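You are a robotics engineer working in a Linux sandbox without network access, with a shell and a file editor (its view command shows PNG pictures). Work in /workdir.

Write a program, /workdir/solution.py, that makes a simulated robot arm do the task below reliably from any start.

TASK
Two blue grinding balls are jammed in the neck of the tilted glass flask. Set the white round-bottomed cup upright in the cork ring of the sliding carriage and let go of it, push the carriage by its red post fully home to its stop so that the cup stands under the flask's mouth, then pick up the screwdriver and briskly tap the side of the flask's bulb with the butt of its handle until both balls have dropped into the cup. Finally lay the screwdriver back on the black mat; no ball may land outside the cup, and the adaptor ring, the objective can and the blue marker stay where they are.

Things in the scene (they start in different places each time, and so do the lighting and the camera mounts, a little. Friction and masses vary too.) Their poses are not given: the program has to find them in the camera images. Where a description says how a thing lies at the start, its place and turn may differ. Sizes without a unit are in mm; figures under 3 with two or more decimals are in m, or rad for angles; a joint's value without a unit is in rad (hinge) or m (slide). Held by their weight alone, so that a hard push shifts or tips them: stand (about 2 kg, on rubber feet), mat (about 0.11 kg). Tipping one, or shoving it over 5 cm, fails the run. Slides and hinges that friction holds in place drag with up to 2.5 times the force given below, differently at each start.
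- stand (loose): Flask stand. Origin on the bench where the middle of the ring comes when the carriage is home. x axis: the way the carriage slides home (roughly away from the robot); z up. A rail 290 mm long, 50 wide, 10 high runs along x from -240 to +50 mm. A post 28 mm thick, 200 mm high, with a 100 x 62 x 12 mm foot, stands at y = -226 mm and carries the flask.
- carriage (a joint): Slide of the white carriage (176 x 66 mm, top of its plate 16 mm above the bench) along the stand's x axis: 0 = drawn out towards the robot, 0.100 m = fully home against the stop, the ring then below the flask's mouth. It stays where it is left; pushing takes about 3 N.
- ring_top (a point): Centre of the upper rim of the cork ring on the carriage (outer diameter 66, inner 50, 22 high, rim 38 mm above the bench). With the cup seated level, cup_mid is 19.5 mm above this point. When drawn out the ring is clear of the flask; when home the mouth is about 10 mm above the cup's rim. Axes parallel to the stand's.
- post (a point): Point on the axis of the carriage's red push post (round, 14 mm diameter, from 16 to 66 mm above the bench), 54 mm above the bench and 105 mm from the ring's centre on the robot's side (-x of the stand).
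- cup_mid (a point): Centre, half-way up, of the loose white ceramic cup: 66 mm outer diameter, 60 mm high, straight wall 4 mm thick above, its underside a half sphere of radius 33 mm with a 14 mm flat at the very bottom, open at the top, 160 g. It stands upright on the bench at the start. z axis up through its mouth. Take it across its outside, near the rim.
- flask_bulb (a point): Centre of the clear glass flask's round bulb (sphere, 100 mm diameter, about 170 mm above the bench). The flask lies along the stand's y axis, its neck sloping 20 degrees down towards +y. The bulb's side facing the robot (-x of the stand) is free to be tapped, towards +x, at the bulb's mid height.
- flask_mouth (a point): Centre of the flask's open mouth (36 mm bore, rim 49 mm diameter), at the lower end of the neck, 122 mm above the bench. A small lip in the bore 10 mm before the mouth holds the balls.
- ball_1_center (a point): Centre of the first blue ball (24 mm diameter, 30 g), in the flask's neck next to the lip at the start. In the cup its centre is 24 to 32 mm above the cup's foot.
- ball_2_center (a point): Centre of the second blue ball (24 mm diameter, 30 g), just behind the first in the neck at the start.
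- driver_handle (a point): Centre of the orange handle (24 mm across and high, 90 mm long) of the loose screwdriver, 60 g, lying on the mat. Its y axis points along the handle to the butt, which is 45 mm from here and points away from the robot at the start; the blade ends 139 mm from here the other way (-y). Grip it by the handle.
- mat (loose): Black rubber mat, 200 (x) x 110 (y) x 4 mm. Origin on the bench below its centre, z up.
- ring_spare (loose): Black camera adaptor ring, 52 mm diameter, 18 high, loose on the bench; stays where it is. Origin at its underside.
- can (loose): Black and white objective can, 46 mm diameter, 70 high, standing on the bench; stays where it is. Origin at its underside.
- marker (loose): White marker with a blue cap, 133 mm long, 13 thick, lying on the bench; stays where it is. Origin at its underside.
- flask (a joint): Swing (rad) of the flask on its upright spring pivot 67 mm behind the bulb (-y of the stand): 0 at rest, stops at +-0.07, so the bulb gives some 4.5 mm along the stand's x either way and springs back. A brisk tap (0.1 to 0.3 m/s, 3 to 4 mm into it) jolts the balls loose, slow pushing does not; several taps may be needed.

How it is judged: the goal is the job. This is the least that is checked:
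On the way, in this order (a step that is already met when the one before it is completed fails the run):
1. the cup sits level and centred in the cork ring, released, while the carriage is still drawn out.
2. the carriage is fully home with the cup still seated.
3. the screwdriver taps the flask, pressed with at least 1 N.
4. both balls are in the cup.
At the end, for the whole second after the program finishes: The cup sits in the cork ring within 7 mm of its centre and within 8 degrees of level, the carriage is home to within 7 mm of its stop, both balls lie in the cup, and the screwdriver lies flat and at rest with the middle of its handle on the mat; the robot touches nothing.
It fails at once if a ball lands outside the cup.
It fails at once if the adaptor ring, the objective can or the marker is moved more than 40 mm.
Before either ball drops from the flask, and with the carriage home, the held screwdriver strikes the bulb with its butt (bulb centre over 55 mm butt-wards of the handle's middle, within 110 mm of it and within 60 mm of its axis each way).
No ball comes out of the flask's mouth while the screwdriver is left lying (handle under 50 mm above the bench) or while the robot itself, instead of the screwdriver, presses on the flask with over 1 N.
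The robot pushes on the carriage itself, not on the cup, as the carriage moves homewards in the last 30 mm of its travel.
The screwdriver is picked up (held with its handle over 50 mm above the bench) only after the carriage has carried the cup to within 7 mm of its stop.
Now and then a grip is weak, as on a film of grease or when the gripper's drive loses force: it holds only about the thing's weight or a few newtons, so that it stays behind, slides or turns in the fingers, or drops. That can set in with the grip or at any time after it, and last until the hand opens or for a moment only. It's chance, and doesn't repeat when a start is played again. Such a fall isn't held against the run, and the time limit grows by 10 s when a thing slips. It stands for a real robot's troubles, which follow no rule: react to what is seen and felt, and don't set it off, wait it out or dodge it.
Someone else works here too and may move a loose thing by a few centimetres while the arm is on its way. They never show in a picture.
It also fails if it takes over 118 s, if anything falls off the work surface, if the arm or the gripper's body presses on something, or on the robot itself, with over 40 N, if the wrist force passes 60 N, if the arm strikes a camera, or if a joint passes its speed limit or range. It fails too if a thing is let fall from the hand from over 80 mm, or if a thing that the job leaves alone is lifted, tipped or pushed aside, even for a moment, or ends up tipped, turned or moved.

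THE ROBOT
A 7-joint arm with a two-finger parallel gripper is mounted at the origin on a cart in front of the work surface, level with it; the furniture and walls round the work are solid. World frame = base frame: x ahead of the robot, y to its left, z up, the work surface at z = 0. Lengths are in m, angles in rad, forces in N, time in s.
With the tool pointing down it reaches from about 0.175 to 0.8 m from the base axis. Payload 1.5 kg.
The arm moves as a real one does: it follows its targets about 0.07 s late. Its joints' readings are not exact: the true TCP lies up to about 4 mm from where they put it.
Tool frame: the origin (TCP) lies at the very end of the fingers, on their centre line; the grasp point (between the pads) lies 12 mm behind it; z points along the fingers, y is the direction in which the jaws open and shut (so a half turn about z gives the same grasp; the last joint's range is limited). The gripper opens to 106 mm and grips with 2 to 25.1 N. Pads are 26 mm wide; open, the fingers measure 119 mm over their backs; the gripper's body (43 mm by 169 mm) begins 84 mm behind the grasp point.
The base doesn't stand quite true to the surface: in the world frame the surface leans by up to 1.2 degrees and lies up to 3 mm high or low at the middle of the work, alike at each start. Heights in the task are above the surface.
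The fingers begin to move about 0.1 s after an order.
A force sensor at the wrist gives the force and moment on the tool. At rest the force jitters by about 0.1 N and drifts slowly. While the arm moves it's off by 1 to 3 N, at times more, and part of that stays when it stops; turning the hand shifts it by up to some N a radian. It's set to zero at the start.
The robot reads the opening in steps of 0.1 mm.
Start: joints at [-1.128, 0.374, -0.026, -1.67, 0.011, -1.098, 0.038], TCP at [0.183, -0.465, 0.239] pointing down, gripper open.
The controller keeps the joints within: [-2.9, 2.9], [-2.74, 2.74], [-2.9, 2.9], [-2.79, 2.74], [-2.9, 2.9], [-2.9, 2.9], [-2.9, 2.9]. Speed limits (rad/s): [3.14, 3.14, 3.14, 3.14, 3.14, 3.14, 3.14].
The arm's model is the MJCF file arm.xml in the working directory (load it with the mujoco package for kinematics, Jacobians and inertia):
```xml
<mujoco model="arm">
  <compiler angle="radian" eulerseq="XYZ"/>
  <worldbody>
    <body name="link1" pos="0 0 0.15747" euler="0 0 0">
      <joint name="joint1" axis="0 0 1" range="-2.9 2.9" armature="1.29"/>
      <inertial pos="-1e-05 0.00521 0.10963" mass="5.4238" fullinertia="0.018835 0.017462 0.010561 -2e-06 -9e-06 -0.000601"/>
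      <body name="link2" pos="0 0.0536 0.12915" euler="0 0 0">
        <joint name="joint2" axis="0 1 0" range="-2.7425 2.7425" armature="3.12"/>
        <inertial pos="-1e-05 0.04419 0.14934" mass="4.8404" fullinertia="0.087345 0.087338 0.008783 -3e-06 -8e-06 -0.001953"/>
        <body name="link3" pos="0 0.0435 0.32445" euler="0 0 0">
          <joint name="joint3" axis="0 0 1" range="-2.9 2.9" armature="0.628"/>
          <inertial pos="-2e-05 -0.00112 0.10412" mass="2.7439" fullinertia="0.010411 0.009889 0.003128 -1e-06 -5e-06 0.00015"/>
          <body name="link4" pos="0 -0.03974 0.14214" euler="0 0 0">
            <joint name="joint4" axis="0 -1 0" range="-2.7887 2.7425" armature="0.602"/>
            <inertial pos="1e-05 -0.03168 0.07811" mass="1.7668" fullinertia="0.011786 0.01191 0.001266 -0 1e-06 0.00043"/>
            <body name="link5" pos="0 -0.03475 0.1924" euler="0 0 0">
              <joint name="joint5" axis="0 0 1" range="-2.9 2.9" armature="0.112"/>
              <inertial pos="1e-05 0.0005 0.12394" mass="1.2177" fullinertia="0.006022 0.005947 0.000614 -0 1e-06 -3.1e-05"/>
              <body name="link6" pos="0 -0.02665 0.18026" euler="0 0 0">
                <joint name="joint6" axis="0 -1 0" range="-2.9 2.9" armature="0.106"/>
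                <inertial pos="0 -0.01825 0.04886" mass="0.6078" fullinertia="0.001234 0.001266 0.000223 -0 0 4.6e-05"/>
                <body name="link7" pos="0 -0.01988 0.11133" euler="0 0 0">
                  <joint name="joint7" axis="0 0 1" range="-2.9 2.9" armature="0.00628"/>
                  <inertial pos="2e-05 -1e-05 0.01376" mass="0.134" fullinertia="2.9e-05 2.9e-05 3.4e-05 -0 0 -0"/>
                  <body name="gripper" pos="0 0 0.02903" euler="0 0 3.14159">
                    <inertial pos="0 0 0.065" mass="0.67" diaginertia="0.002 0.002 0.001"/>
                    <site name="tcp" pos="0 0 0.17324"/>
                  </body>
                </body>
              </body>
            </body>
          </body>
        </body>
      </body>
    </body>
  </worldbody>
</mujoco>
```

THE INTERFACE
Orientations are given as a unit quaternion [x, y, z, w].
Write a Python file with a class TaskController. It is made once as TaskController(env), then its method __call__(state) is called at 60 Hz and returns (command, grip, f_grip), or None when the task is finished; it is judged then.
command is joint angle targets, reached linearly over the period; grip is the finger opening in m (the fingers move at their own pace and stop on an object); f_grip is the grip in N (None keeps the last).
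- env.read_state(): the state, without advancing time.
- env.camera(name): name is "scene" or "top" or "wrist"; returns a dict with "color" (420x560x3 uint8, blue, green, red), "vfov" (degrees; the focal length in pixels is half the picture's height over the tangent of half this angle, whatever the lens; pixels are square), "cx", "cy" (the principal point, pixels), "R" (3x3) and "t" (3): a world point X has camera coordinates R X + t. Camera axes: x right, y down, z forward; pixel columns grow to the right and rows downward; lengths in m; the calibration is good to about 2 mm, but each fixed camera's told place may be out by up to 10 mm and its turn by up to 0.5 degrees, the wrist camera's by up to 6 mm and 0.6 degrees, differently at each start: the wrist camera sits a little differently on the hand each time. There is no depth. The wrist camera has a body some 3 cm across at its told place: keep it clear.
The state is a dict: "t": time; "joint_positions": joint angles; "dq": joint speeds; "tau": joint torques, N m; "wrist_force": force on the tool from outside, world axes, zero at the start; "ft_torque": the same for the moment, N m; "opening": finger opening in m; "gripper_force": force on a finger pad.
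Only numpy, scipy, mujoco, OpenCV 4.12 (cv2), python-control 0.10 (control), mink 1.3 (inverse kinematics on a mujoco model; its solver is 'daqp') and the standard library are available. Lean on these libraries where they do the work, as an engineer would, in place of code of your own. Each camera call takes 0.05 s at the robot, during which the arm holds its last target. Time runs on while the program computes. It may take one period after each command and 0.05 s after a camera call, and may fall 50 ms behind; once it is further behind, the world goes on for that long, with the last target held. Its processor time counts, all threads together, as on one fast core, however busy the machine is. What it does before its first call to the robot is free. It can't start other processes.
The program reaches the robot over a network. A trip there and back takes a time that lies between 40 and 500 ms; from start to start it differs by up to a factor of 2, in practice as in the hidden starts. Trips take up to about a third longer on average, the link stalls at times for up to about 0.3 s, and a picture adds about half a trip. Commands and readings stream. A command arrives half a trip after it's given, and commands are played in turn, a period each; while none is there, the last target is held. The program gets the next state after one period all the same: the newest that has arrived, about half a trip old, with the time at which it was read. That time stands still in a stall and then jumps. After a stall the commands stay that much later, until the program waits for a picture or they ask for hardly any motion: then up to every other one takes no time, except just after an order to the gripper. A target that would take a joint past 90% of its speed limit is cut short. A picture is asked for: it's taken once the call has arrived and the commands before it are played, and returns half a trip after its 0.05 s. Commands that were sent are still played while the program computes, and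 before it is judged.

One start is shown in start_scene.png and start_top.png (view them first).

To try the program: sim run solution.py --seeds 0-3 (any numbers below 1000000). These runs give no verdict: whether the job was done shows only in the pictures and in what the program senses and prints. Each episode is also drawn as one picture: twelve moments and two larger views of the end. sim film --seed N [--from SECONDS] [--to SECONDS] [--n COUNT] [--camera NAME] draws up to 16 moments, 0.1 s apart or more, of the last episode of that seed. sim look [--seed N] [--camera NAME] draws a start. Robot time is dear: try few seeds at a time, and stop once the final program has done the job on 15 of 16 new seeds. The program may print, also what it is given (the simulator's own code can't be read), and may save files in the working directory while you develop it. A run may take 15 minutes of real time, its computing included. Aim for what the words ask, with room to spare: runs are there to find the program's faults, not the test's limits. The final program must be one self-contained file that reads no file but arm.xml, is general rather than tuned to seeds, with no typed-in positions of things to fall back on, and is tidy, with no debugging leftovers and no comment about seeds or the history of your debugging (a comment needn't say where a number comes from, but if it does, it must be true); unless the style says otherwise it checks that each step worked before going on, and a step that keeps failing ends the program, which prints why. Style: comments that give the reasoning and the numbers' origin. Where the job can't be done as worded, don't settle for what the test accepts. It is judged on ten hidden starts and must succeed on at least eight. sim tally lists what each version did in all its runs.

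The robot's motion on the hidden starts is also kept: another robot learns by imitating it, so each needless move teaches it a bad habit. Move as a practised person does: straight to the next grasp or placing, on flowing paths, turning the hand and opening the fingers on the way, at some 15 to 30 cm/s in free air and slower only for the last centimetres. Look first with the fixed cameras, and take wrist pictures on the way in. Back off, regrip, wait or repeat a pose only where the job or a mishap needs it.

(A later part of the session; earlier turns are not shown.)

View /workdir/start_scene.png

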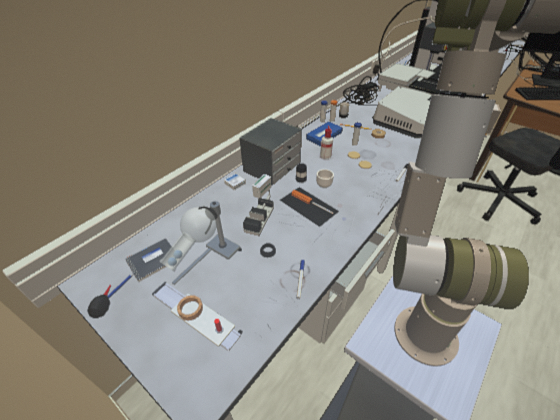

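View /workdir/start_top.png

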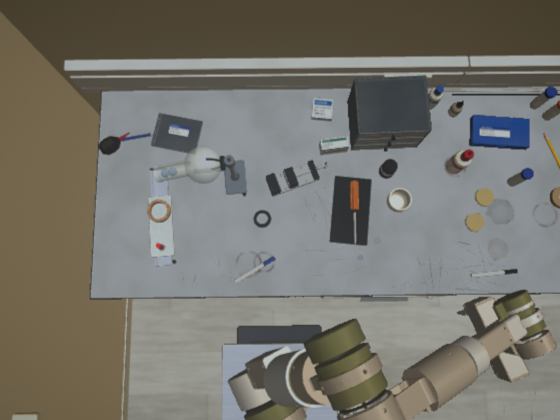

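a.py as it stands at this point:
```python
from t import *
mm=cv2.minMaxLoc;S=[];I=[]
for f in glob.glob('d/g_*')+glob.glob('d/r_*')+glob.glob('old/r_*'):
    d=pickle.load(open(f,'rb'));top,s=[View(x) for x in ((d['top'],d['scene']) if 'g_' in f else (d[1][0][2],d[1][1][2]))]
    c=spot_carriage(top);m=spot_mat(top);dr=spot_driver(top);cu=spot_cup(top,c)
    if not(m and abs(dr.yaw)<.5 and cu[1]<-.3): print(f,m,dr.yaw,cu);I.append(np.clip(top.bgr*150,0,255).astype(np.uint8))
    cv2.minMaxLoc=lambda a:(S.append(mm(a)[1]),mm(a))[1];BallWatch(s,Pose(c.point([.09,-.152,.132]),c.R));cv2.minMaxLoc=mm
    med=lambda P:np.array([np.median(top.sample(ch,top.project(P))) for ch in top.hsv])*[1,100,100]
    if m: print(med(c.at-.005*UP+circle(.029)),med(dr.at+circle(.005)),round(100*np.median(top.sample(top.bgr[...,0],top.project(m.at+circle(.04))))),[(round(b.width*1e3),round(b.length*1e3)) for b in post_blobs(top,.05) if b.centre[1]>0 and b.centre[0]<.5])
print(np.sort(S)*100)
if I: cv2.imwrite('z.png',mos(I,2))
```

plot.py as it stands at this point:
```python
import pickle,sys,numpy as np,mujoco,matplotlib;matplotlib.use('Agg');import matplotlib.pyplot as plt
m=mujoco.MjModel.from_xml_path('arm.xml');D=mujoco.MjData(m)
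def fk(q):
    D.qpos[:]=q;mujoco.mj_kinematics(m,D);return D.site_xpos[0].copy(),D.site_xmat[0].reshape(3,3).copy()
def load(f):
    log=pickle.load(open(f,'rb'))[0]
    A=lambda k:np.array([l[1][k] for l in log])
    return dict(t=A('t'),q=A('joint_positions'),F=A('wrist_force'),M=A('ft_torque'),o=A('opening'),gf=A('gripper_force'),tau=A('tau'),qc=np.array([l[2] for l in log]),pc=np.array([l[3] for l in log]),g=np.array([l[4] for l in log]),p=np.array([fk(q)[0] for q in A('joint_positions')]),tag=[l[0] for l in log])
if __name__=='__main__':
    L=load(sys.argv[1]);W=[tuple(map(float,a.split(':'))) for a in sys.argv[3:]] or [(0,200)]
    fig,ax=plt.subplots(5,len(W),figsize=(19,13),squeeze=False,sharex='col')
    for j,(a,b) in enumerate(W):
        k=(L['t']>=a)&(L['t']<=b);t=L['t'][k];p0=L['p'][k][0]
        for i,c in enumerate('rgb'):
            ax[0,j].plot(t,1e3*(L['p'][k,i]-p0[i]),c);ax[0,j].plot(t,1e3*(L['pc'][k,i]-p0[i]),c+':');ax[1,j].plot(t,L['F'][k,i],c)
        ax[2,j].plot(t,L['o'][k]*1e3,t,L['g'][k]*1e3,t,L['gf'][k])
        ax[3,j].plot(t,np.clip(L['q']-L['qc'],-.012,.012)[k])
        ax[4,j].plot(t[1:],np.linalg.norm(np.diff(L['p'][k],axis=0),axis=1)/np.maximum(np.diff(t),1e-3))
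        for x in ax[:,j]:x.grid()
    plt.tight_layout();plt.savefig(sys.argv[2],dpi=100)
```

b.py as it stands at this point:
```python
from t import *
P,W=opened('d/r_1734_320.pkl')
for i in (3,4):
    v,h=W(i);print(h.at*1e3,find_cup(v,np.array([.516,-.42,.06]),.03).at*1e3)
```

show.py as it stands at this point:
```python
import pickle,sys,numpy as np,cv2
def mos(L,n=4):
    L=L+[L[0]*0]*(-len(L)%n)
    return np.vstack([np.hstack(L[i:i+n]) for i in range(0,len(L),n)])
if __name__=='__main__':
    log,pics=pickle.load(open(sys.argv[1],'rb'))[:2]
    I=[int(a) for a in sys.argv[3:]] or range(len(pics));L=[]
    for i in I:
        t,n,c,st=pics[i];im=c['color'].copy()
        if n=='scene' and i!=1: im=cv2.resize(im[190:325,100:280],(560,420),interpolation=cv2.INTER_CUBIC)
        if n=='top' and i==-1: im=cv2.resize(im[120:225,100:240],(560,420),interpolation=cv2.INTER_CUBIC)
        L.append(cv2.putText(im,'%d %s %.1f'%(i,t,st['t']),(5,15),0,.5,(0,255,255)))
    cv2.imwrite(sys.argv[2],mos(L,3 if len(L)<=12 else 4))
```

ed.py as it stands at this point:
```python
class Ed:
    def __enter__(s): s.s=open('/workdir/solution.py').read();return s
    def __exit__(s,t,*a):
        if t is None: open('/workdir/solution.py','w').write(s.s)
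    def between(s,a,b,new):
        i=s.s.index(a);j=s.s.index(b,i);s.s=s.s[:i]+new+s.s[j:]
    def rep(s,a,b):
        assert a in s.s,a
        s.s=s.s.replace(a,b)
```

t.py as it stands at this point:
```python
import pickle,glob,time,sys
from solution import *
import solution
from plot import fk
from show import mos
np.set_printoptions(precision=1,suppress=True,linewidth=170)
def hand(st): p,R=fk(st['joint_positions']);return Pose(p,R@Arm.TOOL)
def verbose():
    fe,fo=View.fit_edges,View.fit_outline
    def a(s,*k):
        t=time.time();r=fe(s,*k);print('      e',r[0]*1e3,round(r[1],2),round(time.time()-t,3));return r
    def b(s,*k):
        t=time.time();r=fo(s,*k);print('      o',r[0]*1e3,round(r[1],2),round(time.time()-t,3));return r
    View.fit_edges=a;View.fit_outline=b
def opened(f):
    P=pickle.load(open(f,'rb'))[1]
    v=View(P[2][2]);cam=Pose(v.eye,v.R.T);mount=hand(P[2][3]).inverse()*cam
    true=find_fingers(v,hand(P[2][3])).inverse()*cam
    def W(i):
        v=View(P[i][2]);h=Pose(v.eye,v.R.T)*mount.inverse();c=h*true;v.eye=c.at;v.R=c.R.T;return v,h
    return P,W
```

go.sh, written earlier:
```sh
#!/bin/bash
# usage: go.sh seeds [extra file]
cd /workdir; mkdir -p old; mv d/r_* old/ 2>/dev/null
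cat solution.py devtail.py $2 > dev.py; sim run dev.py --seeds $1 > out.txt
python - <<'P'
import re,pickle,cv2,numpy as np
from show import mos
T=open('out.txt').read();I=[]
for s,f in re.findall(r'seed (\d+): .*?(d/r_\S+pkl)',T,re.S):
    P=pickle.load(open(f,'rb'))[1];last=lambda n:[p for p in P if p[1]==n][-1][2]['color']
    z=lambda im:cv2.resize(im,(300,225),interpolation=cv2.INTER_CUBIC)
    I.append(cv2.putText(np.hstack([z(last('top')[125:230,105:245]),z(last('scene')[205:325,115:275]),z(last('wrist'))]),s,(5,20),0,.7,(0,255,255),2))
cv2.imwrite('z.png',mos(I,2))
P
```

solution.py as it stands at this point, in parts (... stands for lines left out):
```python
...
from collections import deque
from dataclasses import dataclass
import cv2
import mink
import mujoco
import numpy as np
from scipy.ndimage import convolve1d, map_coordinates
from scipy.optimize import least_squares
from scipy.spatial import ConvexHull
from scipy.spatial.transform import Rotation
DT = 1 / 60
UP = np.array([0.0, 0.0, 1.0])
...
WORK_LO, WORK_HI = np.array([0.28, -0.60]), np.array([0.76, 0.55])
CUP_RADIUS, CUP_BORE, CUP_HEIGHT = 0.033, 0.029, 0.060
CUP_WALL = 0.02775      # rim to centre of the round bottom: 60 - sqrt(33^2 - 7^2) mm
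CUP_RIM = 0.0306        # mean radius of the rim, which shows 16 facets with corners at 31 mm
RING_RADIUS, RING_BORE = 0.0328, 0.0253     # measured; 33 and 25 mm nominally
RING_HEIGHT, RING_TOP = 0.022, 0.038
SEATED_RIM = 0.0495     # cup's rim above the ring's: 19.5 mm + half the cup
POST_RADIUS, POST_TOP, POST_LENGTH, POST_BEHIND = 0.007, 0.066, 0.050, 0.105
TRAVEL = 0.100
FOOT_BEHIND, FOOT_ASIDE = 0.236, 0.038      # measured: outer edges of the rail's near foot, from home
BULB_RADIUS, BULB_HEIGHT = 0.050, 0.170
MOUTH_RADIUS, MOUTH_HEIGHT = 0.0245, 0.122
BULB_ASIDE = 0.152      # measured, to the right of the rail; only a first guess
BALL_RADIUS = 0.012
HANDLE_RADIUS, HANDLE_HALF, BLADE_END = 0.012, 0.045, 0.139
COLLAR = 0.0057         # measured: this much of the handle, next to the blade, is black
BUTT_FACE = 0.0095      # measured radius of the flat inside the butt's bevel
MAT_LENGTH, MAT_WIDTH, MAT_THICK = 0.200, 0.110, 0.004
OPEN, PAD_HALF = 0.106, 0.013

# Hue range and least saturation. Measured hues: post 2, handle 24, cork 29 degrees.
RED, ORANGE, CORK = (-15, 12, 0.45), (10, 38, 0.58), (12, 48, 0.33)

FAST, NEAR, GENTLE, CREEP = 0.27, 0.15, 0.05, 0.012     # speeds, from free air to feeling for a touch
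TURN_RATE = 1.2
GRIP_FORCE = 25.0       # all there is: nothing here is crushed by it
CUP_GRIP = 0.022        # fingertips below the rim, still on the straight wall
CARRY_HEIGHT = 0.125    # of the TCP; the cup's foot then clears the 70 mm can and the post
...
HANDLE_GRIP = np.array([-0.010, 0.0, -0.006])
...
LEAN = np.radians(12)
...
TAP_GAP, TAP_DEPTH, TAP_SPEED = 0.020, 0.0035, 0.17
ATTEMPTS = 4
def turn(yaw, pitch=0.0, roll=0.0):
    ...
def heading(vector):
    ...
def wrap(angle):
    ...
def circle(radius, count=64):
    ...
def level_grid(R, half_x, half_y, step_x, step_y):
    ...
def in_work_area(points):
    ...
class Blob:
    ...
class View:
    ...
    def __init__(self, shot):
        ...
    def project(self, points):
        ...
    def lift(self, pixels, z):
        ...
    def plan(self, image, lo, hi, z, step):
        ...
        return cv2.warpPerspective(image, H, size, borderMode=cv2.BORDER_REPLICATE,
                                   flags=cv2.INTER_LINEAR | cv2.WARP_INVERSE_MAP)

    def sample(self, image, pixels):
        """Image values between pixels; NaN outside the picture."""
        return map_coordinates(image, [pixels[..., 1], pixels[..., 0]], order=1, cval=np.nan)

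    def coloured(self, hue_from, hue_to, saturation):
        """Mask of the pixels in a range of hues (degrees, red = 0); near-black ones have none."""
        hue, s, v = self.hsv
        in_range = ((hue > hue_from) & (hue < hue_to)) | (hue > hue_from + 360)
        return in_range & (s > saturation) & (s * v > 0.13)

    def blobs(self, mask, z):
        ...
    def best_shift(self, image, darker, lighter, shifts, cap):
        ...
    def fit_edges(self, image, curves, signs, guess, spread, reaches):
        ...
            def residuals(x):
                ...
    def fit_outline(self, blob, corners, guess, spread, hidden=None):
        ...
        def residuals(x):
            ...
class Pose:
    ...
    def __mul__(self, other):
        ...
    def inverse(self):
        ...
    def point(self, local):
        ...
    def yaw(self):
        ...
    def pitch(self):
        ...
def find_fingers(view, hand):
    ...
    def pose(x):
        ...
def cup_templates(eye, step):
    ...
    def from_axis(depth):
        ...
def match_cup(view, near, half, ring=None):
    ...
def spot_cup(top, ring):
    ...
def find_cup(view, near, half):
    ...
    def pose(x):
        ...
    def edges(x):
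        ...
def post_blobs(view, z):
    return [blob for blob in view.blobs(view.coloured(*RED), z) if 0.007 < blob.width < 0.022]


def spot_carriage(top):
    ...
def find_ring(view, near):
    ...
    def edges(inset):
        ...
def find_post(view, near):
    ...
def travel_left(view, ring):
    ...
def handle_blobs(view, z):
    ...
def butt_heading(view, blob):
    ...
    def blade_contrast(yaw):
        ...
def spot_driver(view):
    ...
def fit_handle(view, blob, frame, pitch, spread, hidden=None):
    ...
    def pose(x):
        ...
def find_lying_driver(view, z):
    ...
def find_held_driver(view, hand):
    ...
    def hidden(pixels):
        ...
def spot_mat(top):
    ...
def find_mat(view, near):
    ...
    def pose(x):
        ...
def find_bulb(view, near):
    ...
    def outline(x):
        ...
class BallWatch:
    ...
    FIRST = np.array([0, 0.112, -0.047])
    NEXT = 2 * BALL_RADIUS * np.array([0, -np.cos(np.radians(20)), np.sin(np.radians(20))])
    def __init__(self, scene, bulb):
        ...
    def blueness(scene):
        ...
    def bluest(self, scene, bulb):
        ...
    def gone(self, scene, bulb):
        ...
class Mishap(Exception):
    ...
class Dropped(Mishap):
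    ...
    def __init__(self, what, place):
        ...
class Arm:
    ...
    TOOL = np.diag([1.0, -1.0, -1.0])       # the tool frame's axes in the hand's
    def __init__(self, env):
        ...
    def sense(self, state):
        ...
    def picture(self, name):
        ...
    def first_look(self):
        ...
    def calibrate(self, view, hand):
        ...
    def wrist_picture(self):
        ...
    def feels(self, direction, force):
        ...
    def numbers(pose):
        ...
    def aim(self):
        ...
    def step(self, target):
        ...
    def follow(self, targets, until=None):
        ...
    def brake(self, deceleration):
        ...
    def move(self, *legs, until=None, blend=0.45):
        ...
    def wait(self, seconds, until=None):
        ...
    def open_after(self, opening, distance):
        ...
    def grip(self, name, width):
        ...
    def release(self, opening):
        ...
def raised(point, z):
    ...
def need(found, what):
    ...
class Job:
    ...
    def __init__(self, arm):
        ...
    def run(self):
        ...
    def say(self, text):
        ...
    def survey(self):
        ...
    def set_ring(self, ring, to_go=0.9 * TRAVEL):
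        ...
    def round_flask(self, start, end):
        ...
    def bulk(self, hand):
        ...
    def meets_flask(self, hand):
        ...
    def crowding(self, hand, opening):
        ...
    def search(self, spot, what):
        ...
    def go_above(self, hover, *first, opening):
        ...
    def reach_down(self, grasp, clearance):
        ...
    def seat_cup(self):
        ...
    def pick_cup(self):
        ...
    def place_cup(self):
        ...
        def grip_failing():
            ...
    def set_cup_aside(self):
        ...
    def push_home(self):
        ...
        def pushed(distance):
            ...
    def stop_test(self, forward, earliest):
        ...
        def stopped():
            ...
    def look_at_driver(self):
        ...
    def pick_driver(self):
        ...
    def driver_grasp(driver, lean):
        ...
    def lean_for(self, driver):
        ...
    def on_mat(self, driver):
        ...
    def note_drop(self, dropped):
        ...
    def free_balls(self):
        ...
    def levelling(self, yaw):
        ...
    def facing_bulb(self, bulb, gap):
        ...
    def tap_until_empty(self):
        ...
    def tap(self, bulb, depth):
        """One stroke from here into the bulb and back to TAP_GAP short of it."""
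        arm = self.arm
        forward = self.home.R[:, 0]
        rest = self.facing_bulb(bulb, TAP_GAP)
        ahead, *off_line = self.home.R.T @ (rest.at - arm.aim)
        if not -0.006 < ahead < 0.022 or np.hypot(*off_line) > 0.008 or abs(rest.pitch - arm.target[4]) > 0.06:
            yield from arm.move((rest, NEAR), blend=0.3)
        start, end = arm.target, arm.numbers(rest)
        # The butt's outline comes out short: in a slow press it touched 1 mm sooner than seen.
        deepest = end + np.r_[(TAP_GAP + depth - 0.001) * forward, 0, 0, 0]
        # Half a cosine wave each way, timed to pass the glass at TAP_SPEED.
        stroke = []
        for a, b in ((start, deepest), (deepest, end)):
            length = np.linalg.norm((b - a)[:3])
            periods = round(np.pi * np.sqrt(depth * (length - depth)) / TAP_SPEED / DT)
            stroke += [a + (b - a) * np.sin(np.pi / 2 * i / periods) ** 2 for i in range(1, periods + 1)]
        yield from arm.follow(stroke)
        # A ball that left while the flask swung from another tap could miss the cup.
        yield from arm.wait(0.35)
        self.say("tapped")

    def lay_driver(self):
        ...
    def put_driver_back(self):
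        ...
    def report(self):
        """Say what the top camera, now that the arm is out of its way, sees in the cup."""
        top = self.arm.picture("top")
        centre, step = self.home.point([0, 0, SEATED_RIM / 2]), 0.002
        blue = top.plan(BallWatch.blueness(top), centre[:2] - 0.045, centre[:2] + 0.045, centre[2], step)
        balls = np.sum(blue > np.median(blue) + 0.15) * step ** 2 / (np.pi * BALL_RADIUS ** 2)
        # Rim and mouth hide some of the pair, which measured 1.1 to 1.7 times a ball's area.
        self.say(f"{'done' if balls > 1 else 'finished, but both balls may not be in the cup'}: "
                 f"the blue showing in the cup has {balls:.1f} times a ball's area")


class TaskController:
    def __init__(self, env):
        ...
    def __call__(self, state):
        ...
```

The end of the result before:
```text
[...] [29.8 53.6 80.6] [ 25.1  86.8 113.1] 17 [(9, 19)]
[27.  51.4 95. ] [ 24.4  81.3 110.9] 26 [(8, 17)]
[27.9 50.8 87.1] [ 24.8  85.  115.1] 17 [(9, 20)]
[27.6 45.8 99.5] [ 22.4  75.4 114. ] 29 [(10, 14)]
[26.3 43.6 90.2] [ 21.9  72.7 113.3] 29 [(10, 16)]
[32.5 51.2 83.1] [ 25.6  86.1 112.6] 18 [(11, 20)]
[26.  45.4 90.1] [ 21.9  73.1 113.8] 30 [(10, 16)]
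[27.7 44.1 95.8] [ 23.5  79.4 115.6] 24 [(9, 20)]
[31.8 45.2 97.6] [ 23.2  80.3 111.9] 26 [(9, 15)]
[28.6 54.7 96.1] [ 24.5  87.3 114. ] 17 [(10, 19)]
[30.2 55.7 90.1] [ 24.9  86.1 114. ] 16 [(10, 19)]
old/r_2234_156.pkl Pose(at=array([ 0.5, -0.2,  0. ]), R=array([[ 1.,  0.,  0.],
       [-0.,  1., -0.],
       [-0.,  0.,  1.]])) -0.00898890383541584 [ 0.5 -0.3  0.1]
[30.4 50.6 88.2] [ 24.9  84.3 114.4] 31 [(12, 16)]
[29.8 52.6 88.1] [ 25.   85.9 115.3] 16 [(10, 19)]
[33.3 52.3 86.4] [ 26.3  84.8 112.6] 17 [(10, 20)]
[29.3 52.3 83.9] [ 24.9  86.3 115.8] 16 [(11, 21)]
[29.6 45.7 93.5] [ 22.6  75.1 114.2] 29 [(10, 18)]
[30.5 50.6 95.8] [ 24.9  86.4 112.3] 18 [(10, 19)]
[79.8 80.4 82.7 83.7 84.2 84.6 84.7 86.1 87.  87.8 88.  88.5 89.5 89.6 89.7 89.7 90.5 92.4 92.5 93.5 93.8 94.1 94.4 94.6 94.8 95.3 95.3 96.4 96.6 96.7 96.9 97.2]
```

```bash
cd /workdir; sed -i 's/if 0.007 < blob.width < 0.022/if 0.004 < blob.width < 0.024/; s/(12, 48, 0.33)/(12, 48, 0.29)/' solution.py; sed -i 's/cu\[1\]<-.3/cu[1]<-.25/' a.py; python a.py | tail -1
cat > b.py <<'E'
import glob,numpy as np
from plot import load
from scipy.interpolate import CubicSpline
for f in sorted(glob.glob('old/r_*'))[4:]:
    L=load(f);pc=L['pc'];v=np.diff(pc[:,0])*60
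    k=np.where((v[:-10]>.2)&(v[10:]<-.08)&(pc[:-11,2]>.14))[0]
    if not len(k): continue
    k=k[-1];i=k+pc[k:k+15,0].argmax();d=pc[i]-pc[i+20];d/=np.linalg.norm(d)
    t,u=np.unique(L['t'][i:i+32],return_index=True);x=(L['p'][i:i+32][u]-pc[i])@d+.0035;F=L['F'][i:i+32][u]@d
    j=x.argmax()
    if j+3>=len(t) or np.diff(t[:j+3]).max()>.03: continue
    c=CubicSpline(t[:j+3],x[:j+3]);t0=[r for r in c.roots() if t[0]<r<t[j]][-1]
    print(f,'depth %.1f speed %.2f force~%.1f'%(x.max()*1e3,c(t0,1),np.mean(-F[j-1:j+2]-.73*c(t[j-1:j+2],2))))
E
python b.py; sim run solution.py --seeds 100-107 | tee f1.txt
```

```text
[79.8 80.4 82.6 84.1 84.3 84.7 85.  86.1 87.  87.8 88.  89.2 89.4 89.7 89.8 89.8 90.5 91.5 93.  93.1 93.5 94.4 94.6 94.8 94.8 95.  95.1 95.3 95.7 96.7 96.9 98.2]
old/r_1691_236.pkl depth 4.0 speed 0.17 force~1.3
old/r_1693_241.pkl depth 4.0 speed 0.20 force~1.2
old/r_1694_234.pkl depth 4.2 speed 0.20 force~0.9
old/r_1696_237.pkl depth 3.7 speed 0.15 force~-0.3
old/r_1726_293.pkl depth 3.8 speed 0.15 force~0.6
old/r_1734_320.pkl depth 4.1 speed 0.20 force~0.8
old/r_1737_305.pkl depth 4.1 speed 0.19 force~-0.1
old/r_1750_306.pkl depth 4.1 speed 0.17 force~1.3
old/r_1984_900.pkl depth 4.3 speed 0.21 force~0.3
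old/r_2003_977.pkl depth 4.1 speed 0.20 force~0.7
old/r_2234_156.pkl depth 3.5 speed 0.14 force~0.7
old/r_2254_233.pkl depth 4.0 speed 0.19 force~0.7
old/r_2273_307.pkl depth 2.0 speed 0.14 force~0.8
old/r_2293_377.pkl depth 3.9 speed 0.15 force~0.6
old/r_2340_502.pkl depth 4.0 speed 0.18 force~1.0
seed 100: ran (32.12 s, 0.09 s of it while the program computed)
  peaks (forces smoothed over 0.04 s; joint_speed as a share of its limit): {'wrist_N': 13.88, 'joint_speed': 0.28}
  printed:
    [ 10.9 s] cup seated, about 1 degrees from level
    [ 15.0 s] carriage home after 79 mm
    [ 24.2 s] tapped
    [ 25.0 s] the flask's neck is empty
    [ 30.3 s] screwdriver back on the mat
    [ 30.7 s] finished, but both balls may not be in the cup: the blue showing in the cup has 0.9 times a ball's area
seed 101: ran (31.8 s, 0.08 s of it while the program computed)
  peaks (forces smoothed over 0.04 s; joint_speed as a share of its limit): {'wrist_N': 14.19, 'joint_speed': 0.29}
  printed:
    [ 11.6 s] cup seated, about 1 degrees from level
    [ 15.6 s] carriage home after 83 mm
    [ 24.2 s] tapped
    [ 24.9 s] the flask's neck is empty
    [ 30.0 s] screwdriver back on the mat
    [ 30.4 s] done: the blue showing in the cup has 1.4 times a ball's area
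seed 102: ran (32.97 s, 0.07 s of it while the program computed)
  peaks (forces smoothed over 0.04 s; joint_speed as a share of its limit): {'wrist_N': 15.56, 'joint_speed': 0.27}; upsets: ['cup was moved 26 mm at 2.5 s']
  printed:
    [ 11.7 s] cup seated, about 2 degrees from level
    [ 16.0 s] carriage home after 96 mm
    [ 24.9 s] tapped
    [ 25.9 s] the flask's neck is empty
    [ 31.1 s] screwdriver back on the mat
    [ 31.5 s] done: the blue showing in the cup has 1.6 times a ball's area
seed 103: ran (33.46 s, 0.08 s of it while the program computed)
  peaks (forces smoothed over 0.04 s; joint_speed as a share of its limit): {'wrist_N': 18.45, 'joint_speed': 0.29}; upsets: ['cup was moved 18 mm at 2.4 s']
  printed:
    [ 11.7 s] cup seated, about 1 degrees from level
    [ 16.0 s] carriage home after 90 mm
    [ 25.4 s] tapped
    [ 26.3 s] the flask's neck is empty
    [ 31.6 s] screwdriver back on the mat
    [ 32.0 s] done: the blue showing in the cup has 1.5 times a ball's area
seed 104: ran (31.25 s, 0.08 s of it while the program computed)
  peaks (forces smoothed over 0.04 s; joint_speed as a share of its limit): {'wrist_N': 13.36, 'joint_speed': 0.29}
  printed:
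    [ 10.8 s] cup seated, about 2 degrees from level
    [ 14.8 s] carriage home after 97 mm
    [ 23.8 s] tapped
    [ 24.4 s] the flask's neck is empty
    [ 29.6 s] screwdriver back on the mat
    [ 29.9 s] done: the blue showing in the cup has 1.8 times a ball's area
seed 105: ran (36.53 s, 0.07 s of it while the program computed)
  peaks (forces smoothed over 0.04 s; joint_speed as a share of its limit): {'wrist_N': 16.3, 'joint_speed': 0.3}; upsets: ['cup was moved 29 mm at 2.8 s']
  printed:
    [ 12.4 s] cup seated, about 1 degrees from level
    [ 16.6 s] carriage home after 87 mm
    [ 22.1 s] free_balls: the screwdriver slipped out of the fingers
    [ 28.8 s] tapped
    [ 29.7 s] the flask's neck is empty
    [ 34.7 s] screwdriver back on the mat
    [ 35.1 s] done: the blue showing in the cup has 1.6 times a ball's area
seed 106: ran (42.62 s, 0.07 s of it while the program computed)
  peaks (forces smoothed over 0.04 s; joint_speed as a share of its limit): {'wrist_N': 11.55, 'joint_speed': 0.27}
  printed:
    [ 10.8 s] cup seated, about 1 degrees from level
    [ 15.0 s] carriage home after 86 mm
    [ 17.9 s] free_balls: cannot see the screwdriver under the hand
    [ 29.2 s] tapped
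    [ 30.0 s] the flask's neck is empty
    [ 34.9 s] put_driver_back: cannot see the screwdriver on the mat
    [ 40.8 s] screwdriver back on the mat
    [ 41.2 s] done: the blue showing in the cup has 1.6 times a ball's area
seed 107: ran (30.97 s, 0.07 s of it while the program computed)
  peaks (forces smoothed over 0.04 s; joint_speed as a share of its limit): {'wrist_N': 12.29, 'joint_speed': 0.26}
  printed:
    [ 10.6 s] cup seated, about 2 degrees from level
    [ 14.6 s] carriage home after 94 mm
    [ 23.6 s] tapped
    [ 24.2 s] the flask's neck is empty
    [ 29.3 s] screwdriver back on the mat
    [ 29.6 s] done: the blue showing in the cup has 1.4 times a ball's area
seed 100 drawn, picture: /workdir/pics/film_42_100.png
seed 101 drawn, picture: /workdir/pics/film_42_101.png
seed 102 drawn, picture: /workdir/pics/film_42_102.png
seed 103 drawn, picture: /workdir/pics/film_42_103.png
seed 104 drawn, picture: /workdir/pics/film_42_104.png
seed 105 drawn, picture: /workdir/pics/film_42_105.png
seed 106 drawn, picture: /workdir/pics/film_42_106.png
seed 107 drawn, picture: /workdir/pics/film_42_107.png
8 run
```

```bash
cd /workdir; cat > c.py <<'E'
import glob,sys,numpy as np
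from plot import load,plt
def acc(L):
    t,u=np.unique(L['t'],return_index=True);p=L['p'][u,0];a=np.r_[0,np.diff(np.diff(p)/np.diff(t))/(t[2:]-t[:-2])*2,0]
    return t,p,np.stack([np.roll(a,k) for k in (-1,0,1,2)],1),L['F'][u,0]
X=[];Y=[]
for f in glob.glob('d/s_*'):
    t,p,A,F=acc(load(f));k=t>t[-1]-2.5;k[-3:]=False;X.append(A[k]);Y.append(F[k]-F[k].mean())
X=np.vstack(X);Y=np.hstack(Y);w=np.linalg.lstsq(X,Y)[0];print(w,w.sum(),np.std(Y-X@w))
fig,ax=plt.subplots(2,1,figsize=(14,10),sharex=True);M=[];g=np.arange(-.15,.25,.008)
for f in sorted(glob.glob(sys.argv[1])):
    L=load(f);pc=L['pc'];v=np.diff(pc[:,0])*60;k=np.where((v>.2)&(pc[:-1,2]>.14)&(pc[:-1,1]>.1))[0]
    if not len(k): continue
    t,p,A,F=acc(L);t0=L['t'][k[-1]];k=(t>t0+.05)&(t<t0+.75);tp=t[k][p[k].argmax()];r=-(F-A@w)[k];r-=r[:6].mean()
    ax[0].plot(t[k]-tp,(p[k]-p[k].max())*1e3);ax[1].plot(t[k]-tp,r,lw=.6);M.append(np.interp(g,t[k]-tp,r));print(f,'%.1f'%np.convolve(r,[1/3]*3,'same')[abs(t[k]-tp)<.1].max())
ax[1].plot(g,np.median(M,0),'k',lw=3);ax[1].set_ylim(-3,8);ax[1].set_xlim(-.2,.25);ax[0].set_ylim(-12,1);[a.grid() for a in ax];plt.savefig('z2.png')
E
python c.py 'old/r_1[679]*'; ./go.sh 100,106; grep -A30 'seed 106' out.txt | head -34; cp z.png z3.png; python show.py $(grep -o 'd/r_.*pkl' out.txt | tail -1) z.png 7 8 9 -4 -3 -2
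```

View /workdir/z2.png

View /workdir/z3.png

View /workdir/z.png

```text
[-0.26418923 -0.34430218 -0.29786372  0.03425018] -0.8721049518552382 0.4721816761006666
old/r_1615_689.pkl 2.6
old/r_1691_236.pkl 2.9
old/r_1693_241.pkl 3.6
old/r_1694_234.pkl 3.6
old/r_1696_237.pkl 2.4
old/r_1726_293.pkl 3.8
old/r_1734_320.pkl 3.4
old/r_1737_305.pkl 2.5
old/r_1750_306.pkl 3.5
old/r_1965_833.pkl 2.8
old/r_1984_900.pkl 2.4
seed 106: ran (42.68 s, 0.14 s of it while the program computed)
  peaks (forces smoothed over 0.04 s; joint_speed as a share of its limit): {'wrist_N': 11.55, 'joint_speed': 0.27}
  printed:
          find_fingers [ 183.2 -465.1  235.6] [-68.6   0.3   0.4]
          spot_carriage [524.7 296.9  38. ] [5.3 0.  0. ]
          spot_cup [ 490. -308.   60.]
          spot_driver [ 505.3 -146.6   16. ] [0.1 0.  0. ]
          spot_mat [ 452.5 -129.     4. ] [0. 0. 0.]
          find_cup [ 492.2 -306.1   59.5] [-31.9   1.4  -0.7]
          find_ring [527.6 305.4  29.4]
          find_cup [458.9 291.  142.2] [ 5.4  0.2 -0.5]
          find_cup [527.6 305.8  78.3] [ 5.3  0.6 -0.7]
    [ 10.8 s] cup seated, about 1 degrees from level
          find_post [422.8 294.3  57.4]
          travel_left 85.2
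    [ 15.0 s] carriage home after 86 mm
          find_lying_driver None
    [ 17.9 s] free_balls: cannot see the screwdriver under the hand
          spot_driver None
          spot_driver [ 505.3 -146.6   16. ] [0.1 0.  0. ]
          find_lying_driver [ 504.1 -140.8   16.6] [-2.9  0.1  0. ]
          find_mat [ 455.4 -123.9    4. ] [0.4 0.  0. ]
          find_held_driver [502.4 148.9 158.1] [ 6.1  1.8 -0.1] rel [10.6  0.2  0.2]
          find_bulb [635.5 162.8 161.4] rel [ 6.6 -1.2  0. ]
          blue 0.220 [ 0 -1]
    [ 29.2 s] tapped
          find_held_driver [521.1 150.5 162.8] [ 6.1  1.5 -0. ] rel [10.6  0.3  0.2]
          find_bulb [635.  162.6 161.4] rel [-0.5 -0.1  0. ]
          blue 0.001 [ 0 -1]
    [ 30.0 s] the flask's neck is empty
          find_mat [ 455.3 -123.6    4.6] [0.5 0.  0. ]
--
seed 106 drawn, picture: /workdir/pics/film_44_106.png
2 run
```

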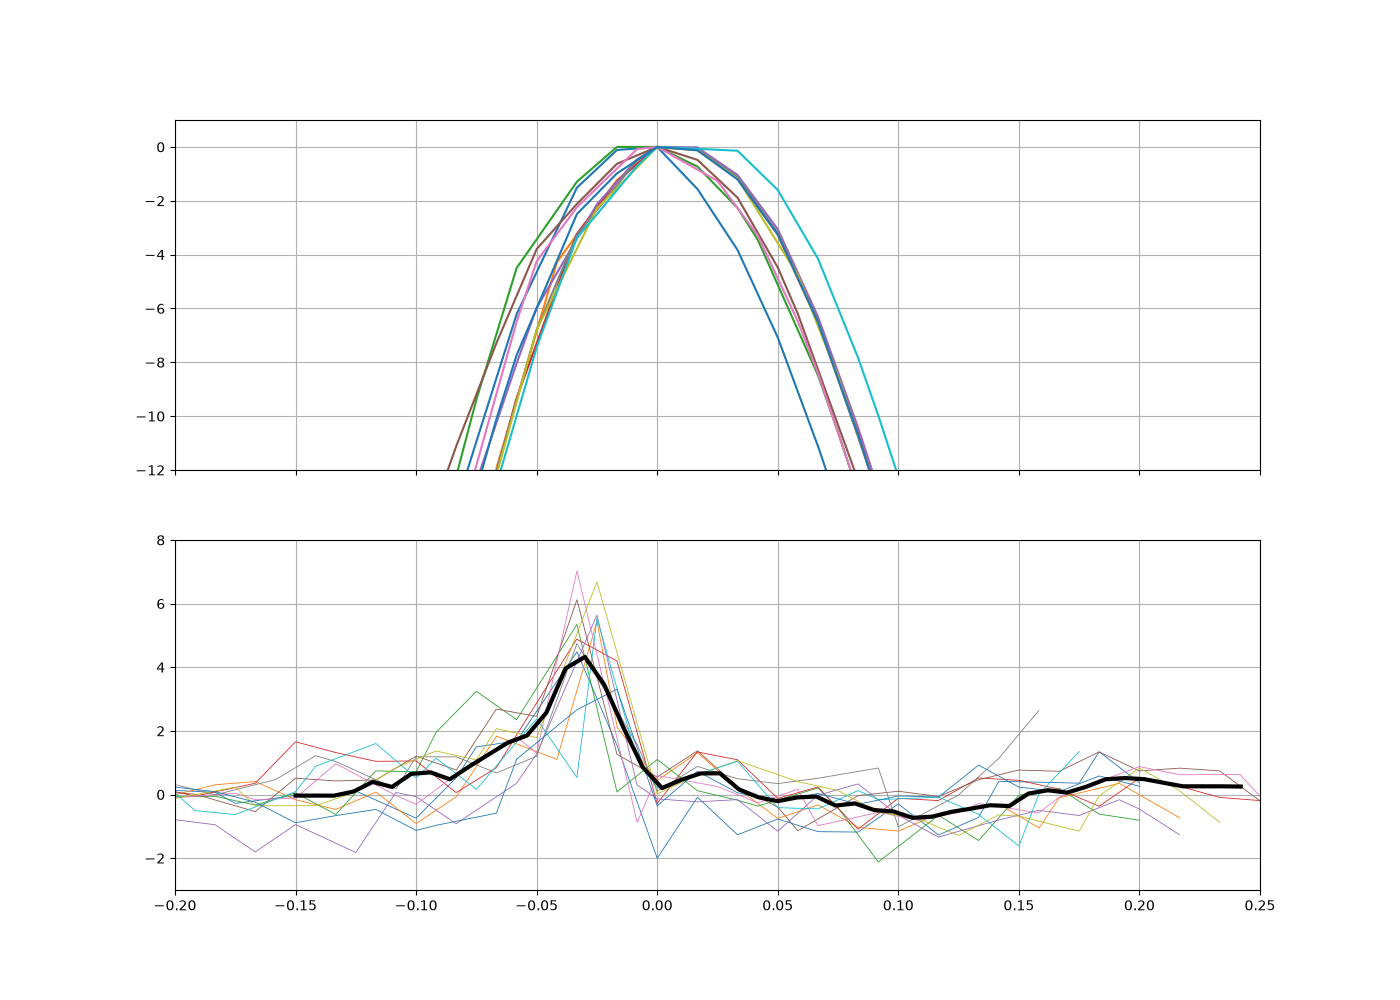

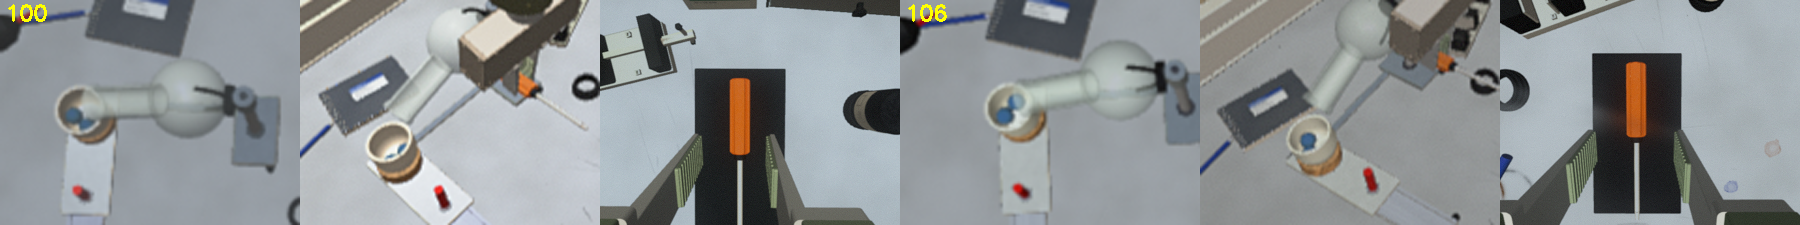

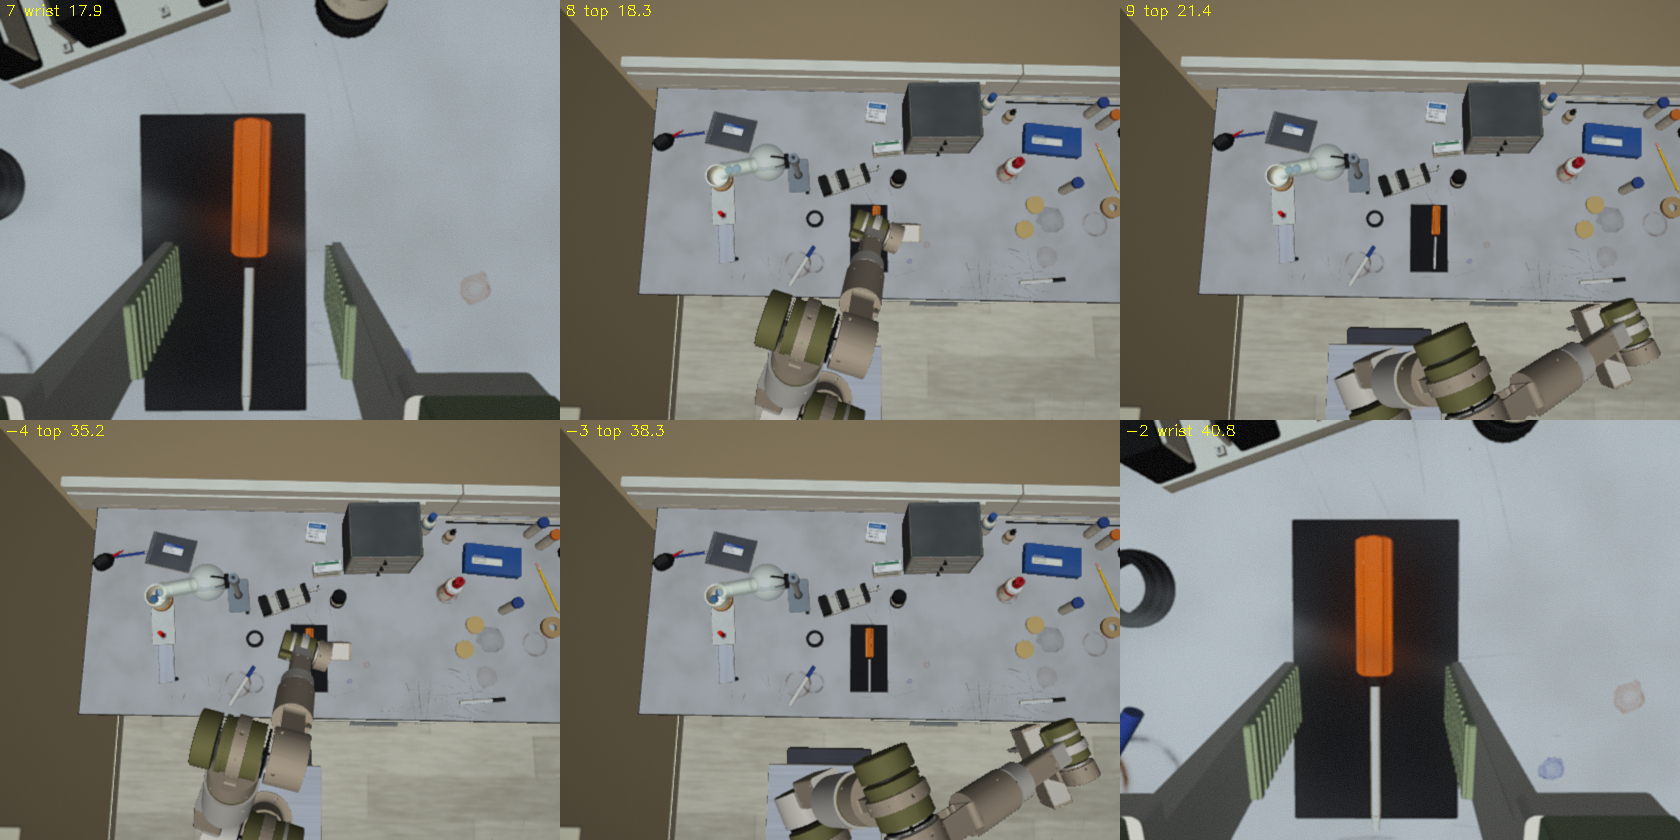

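```bash
cd /workdir; python - <<'E'
from ed import Ed
with Ed() as e:
    e.between("# Hue range and","\nFAST,",'''# Hue range, least saturation and least chroma. Measured hues: post 2, handle 24,
# cork 29 degrees. The handle needs more chroma, as it casts a dim glow on the mat.
RED, ORANGE, CORK = (-15, 12, 0.45, 0.13), (10, 38, 0.58, 0.27), (12, 48, 0.29, 0.13)
''')
    e.rep("hue_to, saturation):","hue_to, saturation, chroma):");e.rep("(s * v > 0.13)","(s * v > chroma)")
    e.rep("; near-black ones have none.",".")
    e.between("        # The butt's outline comes","        # A ball that left",'''        # In a slow press the butt touched 0.9 mm sooner than seen, and the arm
        # overshoots such a stroke by a measured 0.5 mm.
        deepest = end + np.r_[(TAP_GAP + depth - 0.0014) * forward, 0, 0, 0]

        def swing(a, b, speed):
            """Half a cosine wave, timed to pass the glass's resting place at speed."""
            length = np.linalg.norm((b - a)[:3])
            periods = round(np.pi * np.sqrt(depth * (length - depth)) / speed / DT)
            return [a + (b - a) * np.sin(np.pi / 2 * i / periods) ** 2 for i in range(1, periods + 1)]

        # The flask bounces ahead of the butt. Following through for 0.05 s and coming
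        # away more slowly catches it, so that the mouth does not whip back as the balls leave.
        yield from arm.follow(swing(start, deepest, TAP_SPEED) + [deepest] * 3 + swing(deepest, end, TAP_SPEED / 2))
''')
    e.rep("arm.wait(0.35)","arm.wait(0.2)")
    e.rep("        # A ball that left while the flask swung from another tap could miss the cup.\n","        # Let the balls roll out before looking: a tap while one is leaving could throw it wide.\n")
    e.between("        # Rim and mouth hide","\n\nclass TaskController",'''        # Rim and mouth can hide over half of the pair, so this confirms but does not count them.
        self.say("done: the neck is empty and blue shows in the cup" if balls > 0.5 else
                 "finished, but no ball shows in the cup")
''')
E
cat > a.py <<'E'
from t import *
for f in sorted(glob.glob('d/r_*')+glob.glob('old/r_169*')+glob.glob('old/r_196*')+glob.glob('old/r_198*')):
    P,W=opened(f);k=[i for i,p in enumerate(P) if p[1]=='scene'][1]-1;o=[]
    for c in (.13,.2,.27):
        solution.ORANGE=(10,38,.58,c);v,h=W(7);d=find_lying_driver(v,.016);v,h=W(k);e=h.inverse()*find_held_driver(v,h)
        o.append(np.array([d.at[2] if d else np.nan,e.point([.045,0,0])[0],e.at[2]])*1e3)
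    print(f,*o)
E
python a.py; ./go.sh 106,30-32; grep -E 'seed.*ran|peaks|s\]|None' out.txt; python c.py 'd/r_*'; sed -i "s#sorted(glob.glob('old/r_\*'))\[4:\]#glob.glob('d/r_*')#; s/(v\[10:\]<-.08)/(v[10:]<.01)/; s/+.0035/+.003/; s/i+20/i+26/" b.py; python b.py
```

View /workdir/z2.png

View /workdir/z.png

```text
d/r_2705_56.pkl [16.1 52.4 -0.4] [15.9 52.4 -0.4] [15.3 52.4 -0.5]
d/r_2707_81.pkl [ nan 54.3  0.2] [ nan 54.3  0.2] [15.4 54.3  0.1]
old/r_1691_236.pkl [17.1 53.7 -0.9] [16.8 53.7 -1. ] [16.4 53.7 -1. ]
old/r_1693_241.pkl [16.5 52.5 -3.2] [16.2 52.5 -3.3] [15.9 52.5 -3.3]
old/r_1694_234.pkl [15.7 53.6 -1.4] [15.6 53.5 -1.7] [15.2 53.5 -1.8]
old/r_1696_237.pkl [16.4 53.6 -0.1] [15.9 53.6 -0.2] [15.  53.6 -0.3]
old/r_1965_833.pkl [16.2 53.8 -0. ] [15.6 53.9 -0.1] [15.3 53.8 -0.2]
old/r_1984_900.pkl [16.5 53.2 -1.3] [16.4 53.2 -1.3] [16.1 53.2 -1.4]
seed 106: ran (30.8 s, 0.07 s of it while the program computed)
  peaks (forces smoothed over 0.04 s; joint_speed as a share of its limit): {'wrist_N': 11.55, 'joint_speed': 0.28}
    [ 10.8 s] cup seated, about 1 degrees from level
    [ 15.0 s] carriage home after 86 mm
    [ 23.4 s] tapped
    [ 24.2 s] the flask's neck is empty
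    [ 29.0 s] screwdriver back on the mat
    [ 29.4 s] done: the neck is empty and blue shows in the cup
seed 30: ran (34.57 s, 0.12 s of it while the program computed)
  peaks (forces smoothed over 0.04 s; joint_speed as a share of its limit): {'wrist_N': 15.9, 'joint_speed': 0.27}
    [ 11.9 s] cup seated, about 0 degrees from level
    [ 16.3 s] carriage home after 94 mm
    [ 26.2 s] tapped
    [ 27.2 s] the flask's neck is empty
    [ 32.6 s] screwdriver back on the mat
    [ 33.1 s] done: the neck is empty and blue shows in the cup
seed 31: ran (32.35 s, 0.08 s of it while the program computed)
  peaks (forces smoothed over 0.04 s; joint_speed as a share of its limit): {'wrist_N': 16.41, 'joint_speed': 0.28}; upsets: ['cup was moved 18 mm at 2.8 s']
    [ 11.5 s] cup seated, about 2 degrees from level
    [ 15.8 s] carriage home after 87 mm
    [ 24.5 s] tapped
    [ 25.4 s] the flask's neck is empty
    [ 30.5 s] screwdriver back on the mat
    [ 30.9 s] done: the neck is empty and blue shows in the cup
seed 32: ran (31.14 s, 0.14 s of it while the program computed)
  peaks (forces smoothed over 0.04 s; joint_speed as a share of its limit): {'wrist_N': 15.19, 'joint_speed': 0.26}
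    [ 10.6 s] cup seated, about 1 degrees from level
    [ 14.8 s] carriage home after 92 mm
    [ 23.6 s] tapped
    [ 24.2 s] the flask's neck is empty
    [ 29.4 s] screwdriver back on the mat
    [ 29.7 s] done: the neck is empty and blue shows in the cup
[-0.26418923 -0.34430218 -0.29786372  0.03425018] -0.8721049518552382 0.4721816761006666
d/r_2795_215.pkl 2.9
d/r_2798_215.pkl 2.7
d/r_2799_226.pkl 2.9
d/r_2801_218.pkl 3.9
d/r_2795_215.pkl depth 3.6 speed 0.14 force~2.3
d/r_2798_215.pkl depth 3.9 speed 0.17 force~0.7
d/r_2801_218.pkl depth 3.9 speed 0.18 force~1.0
```

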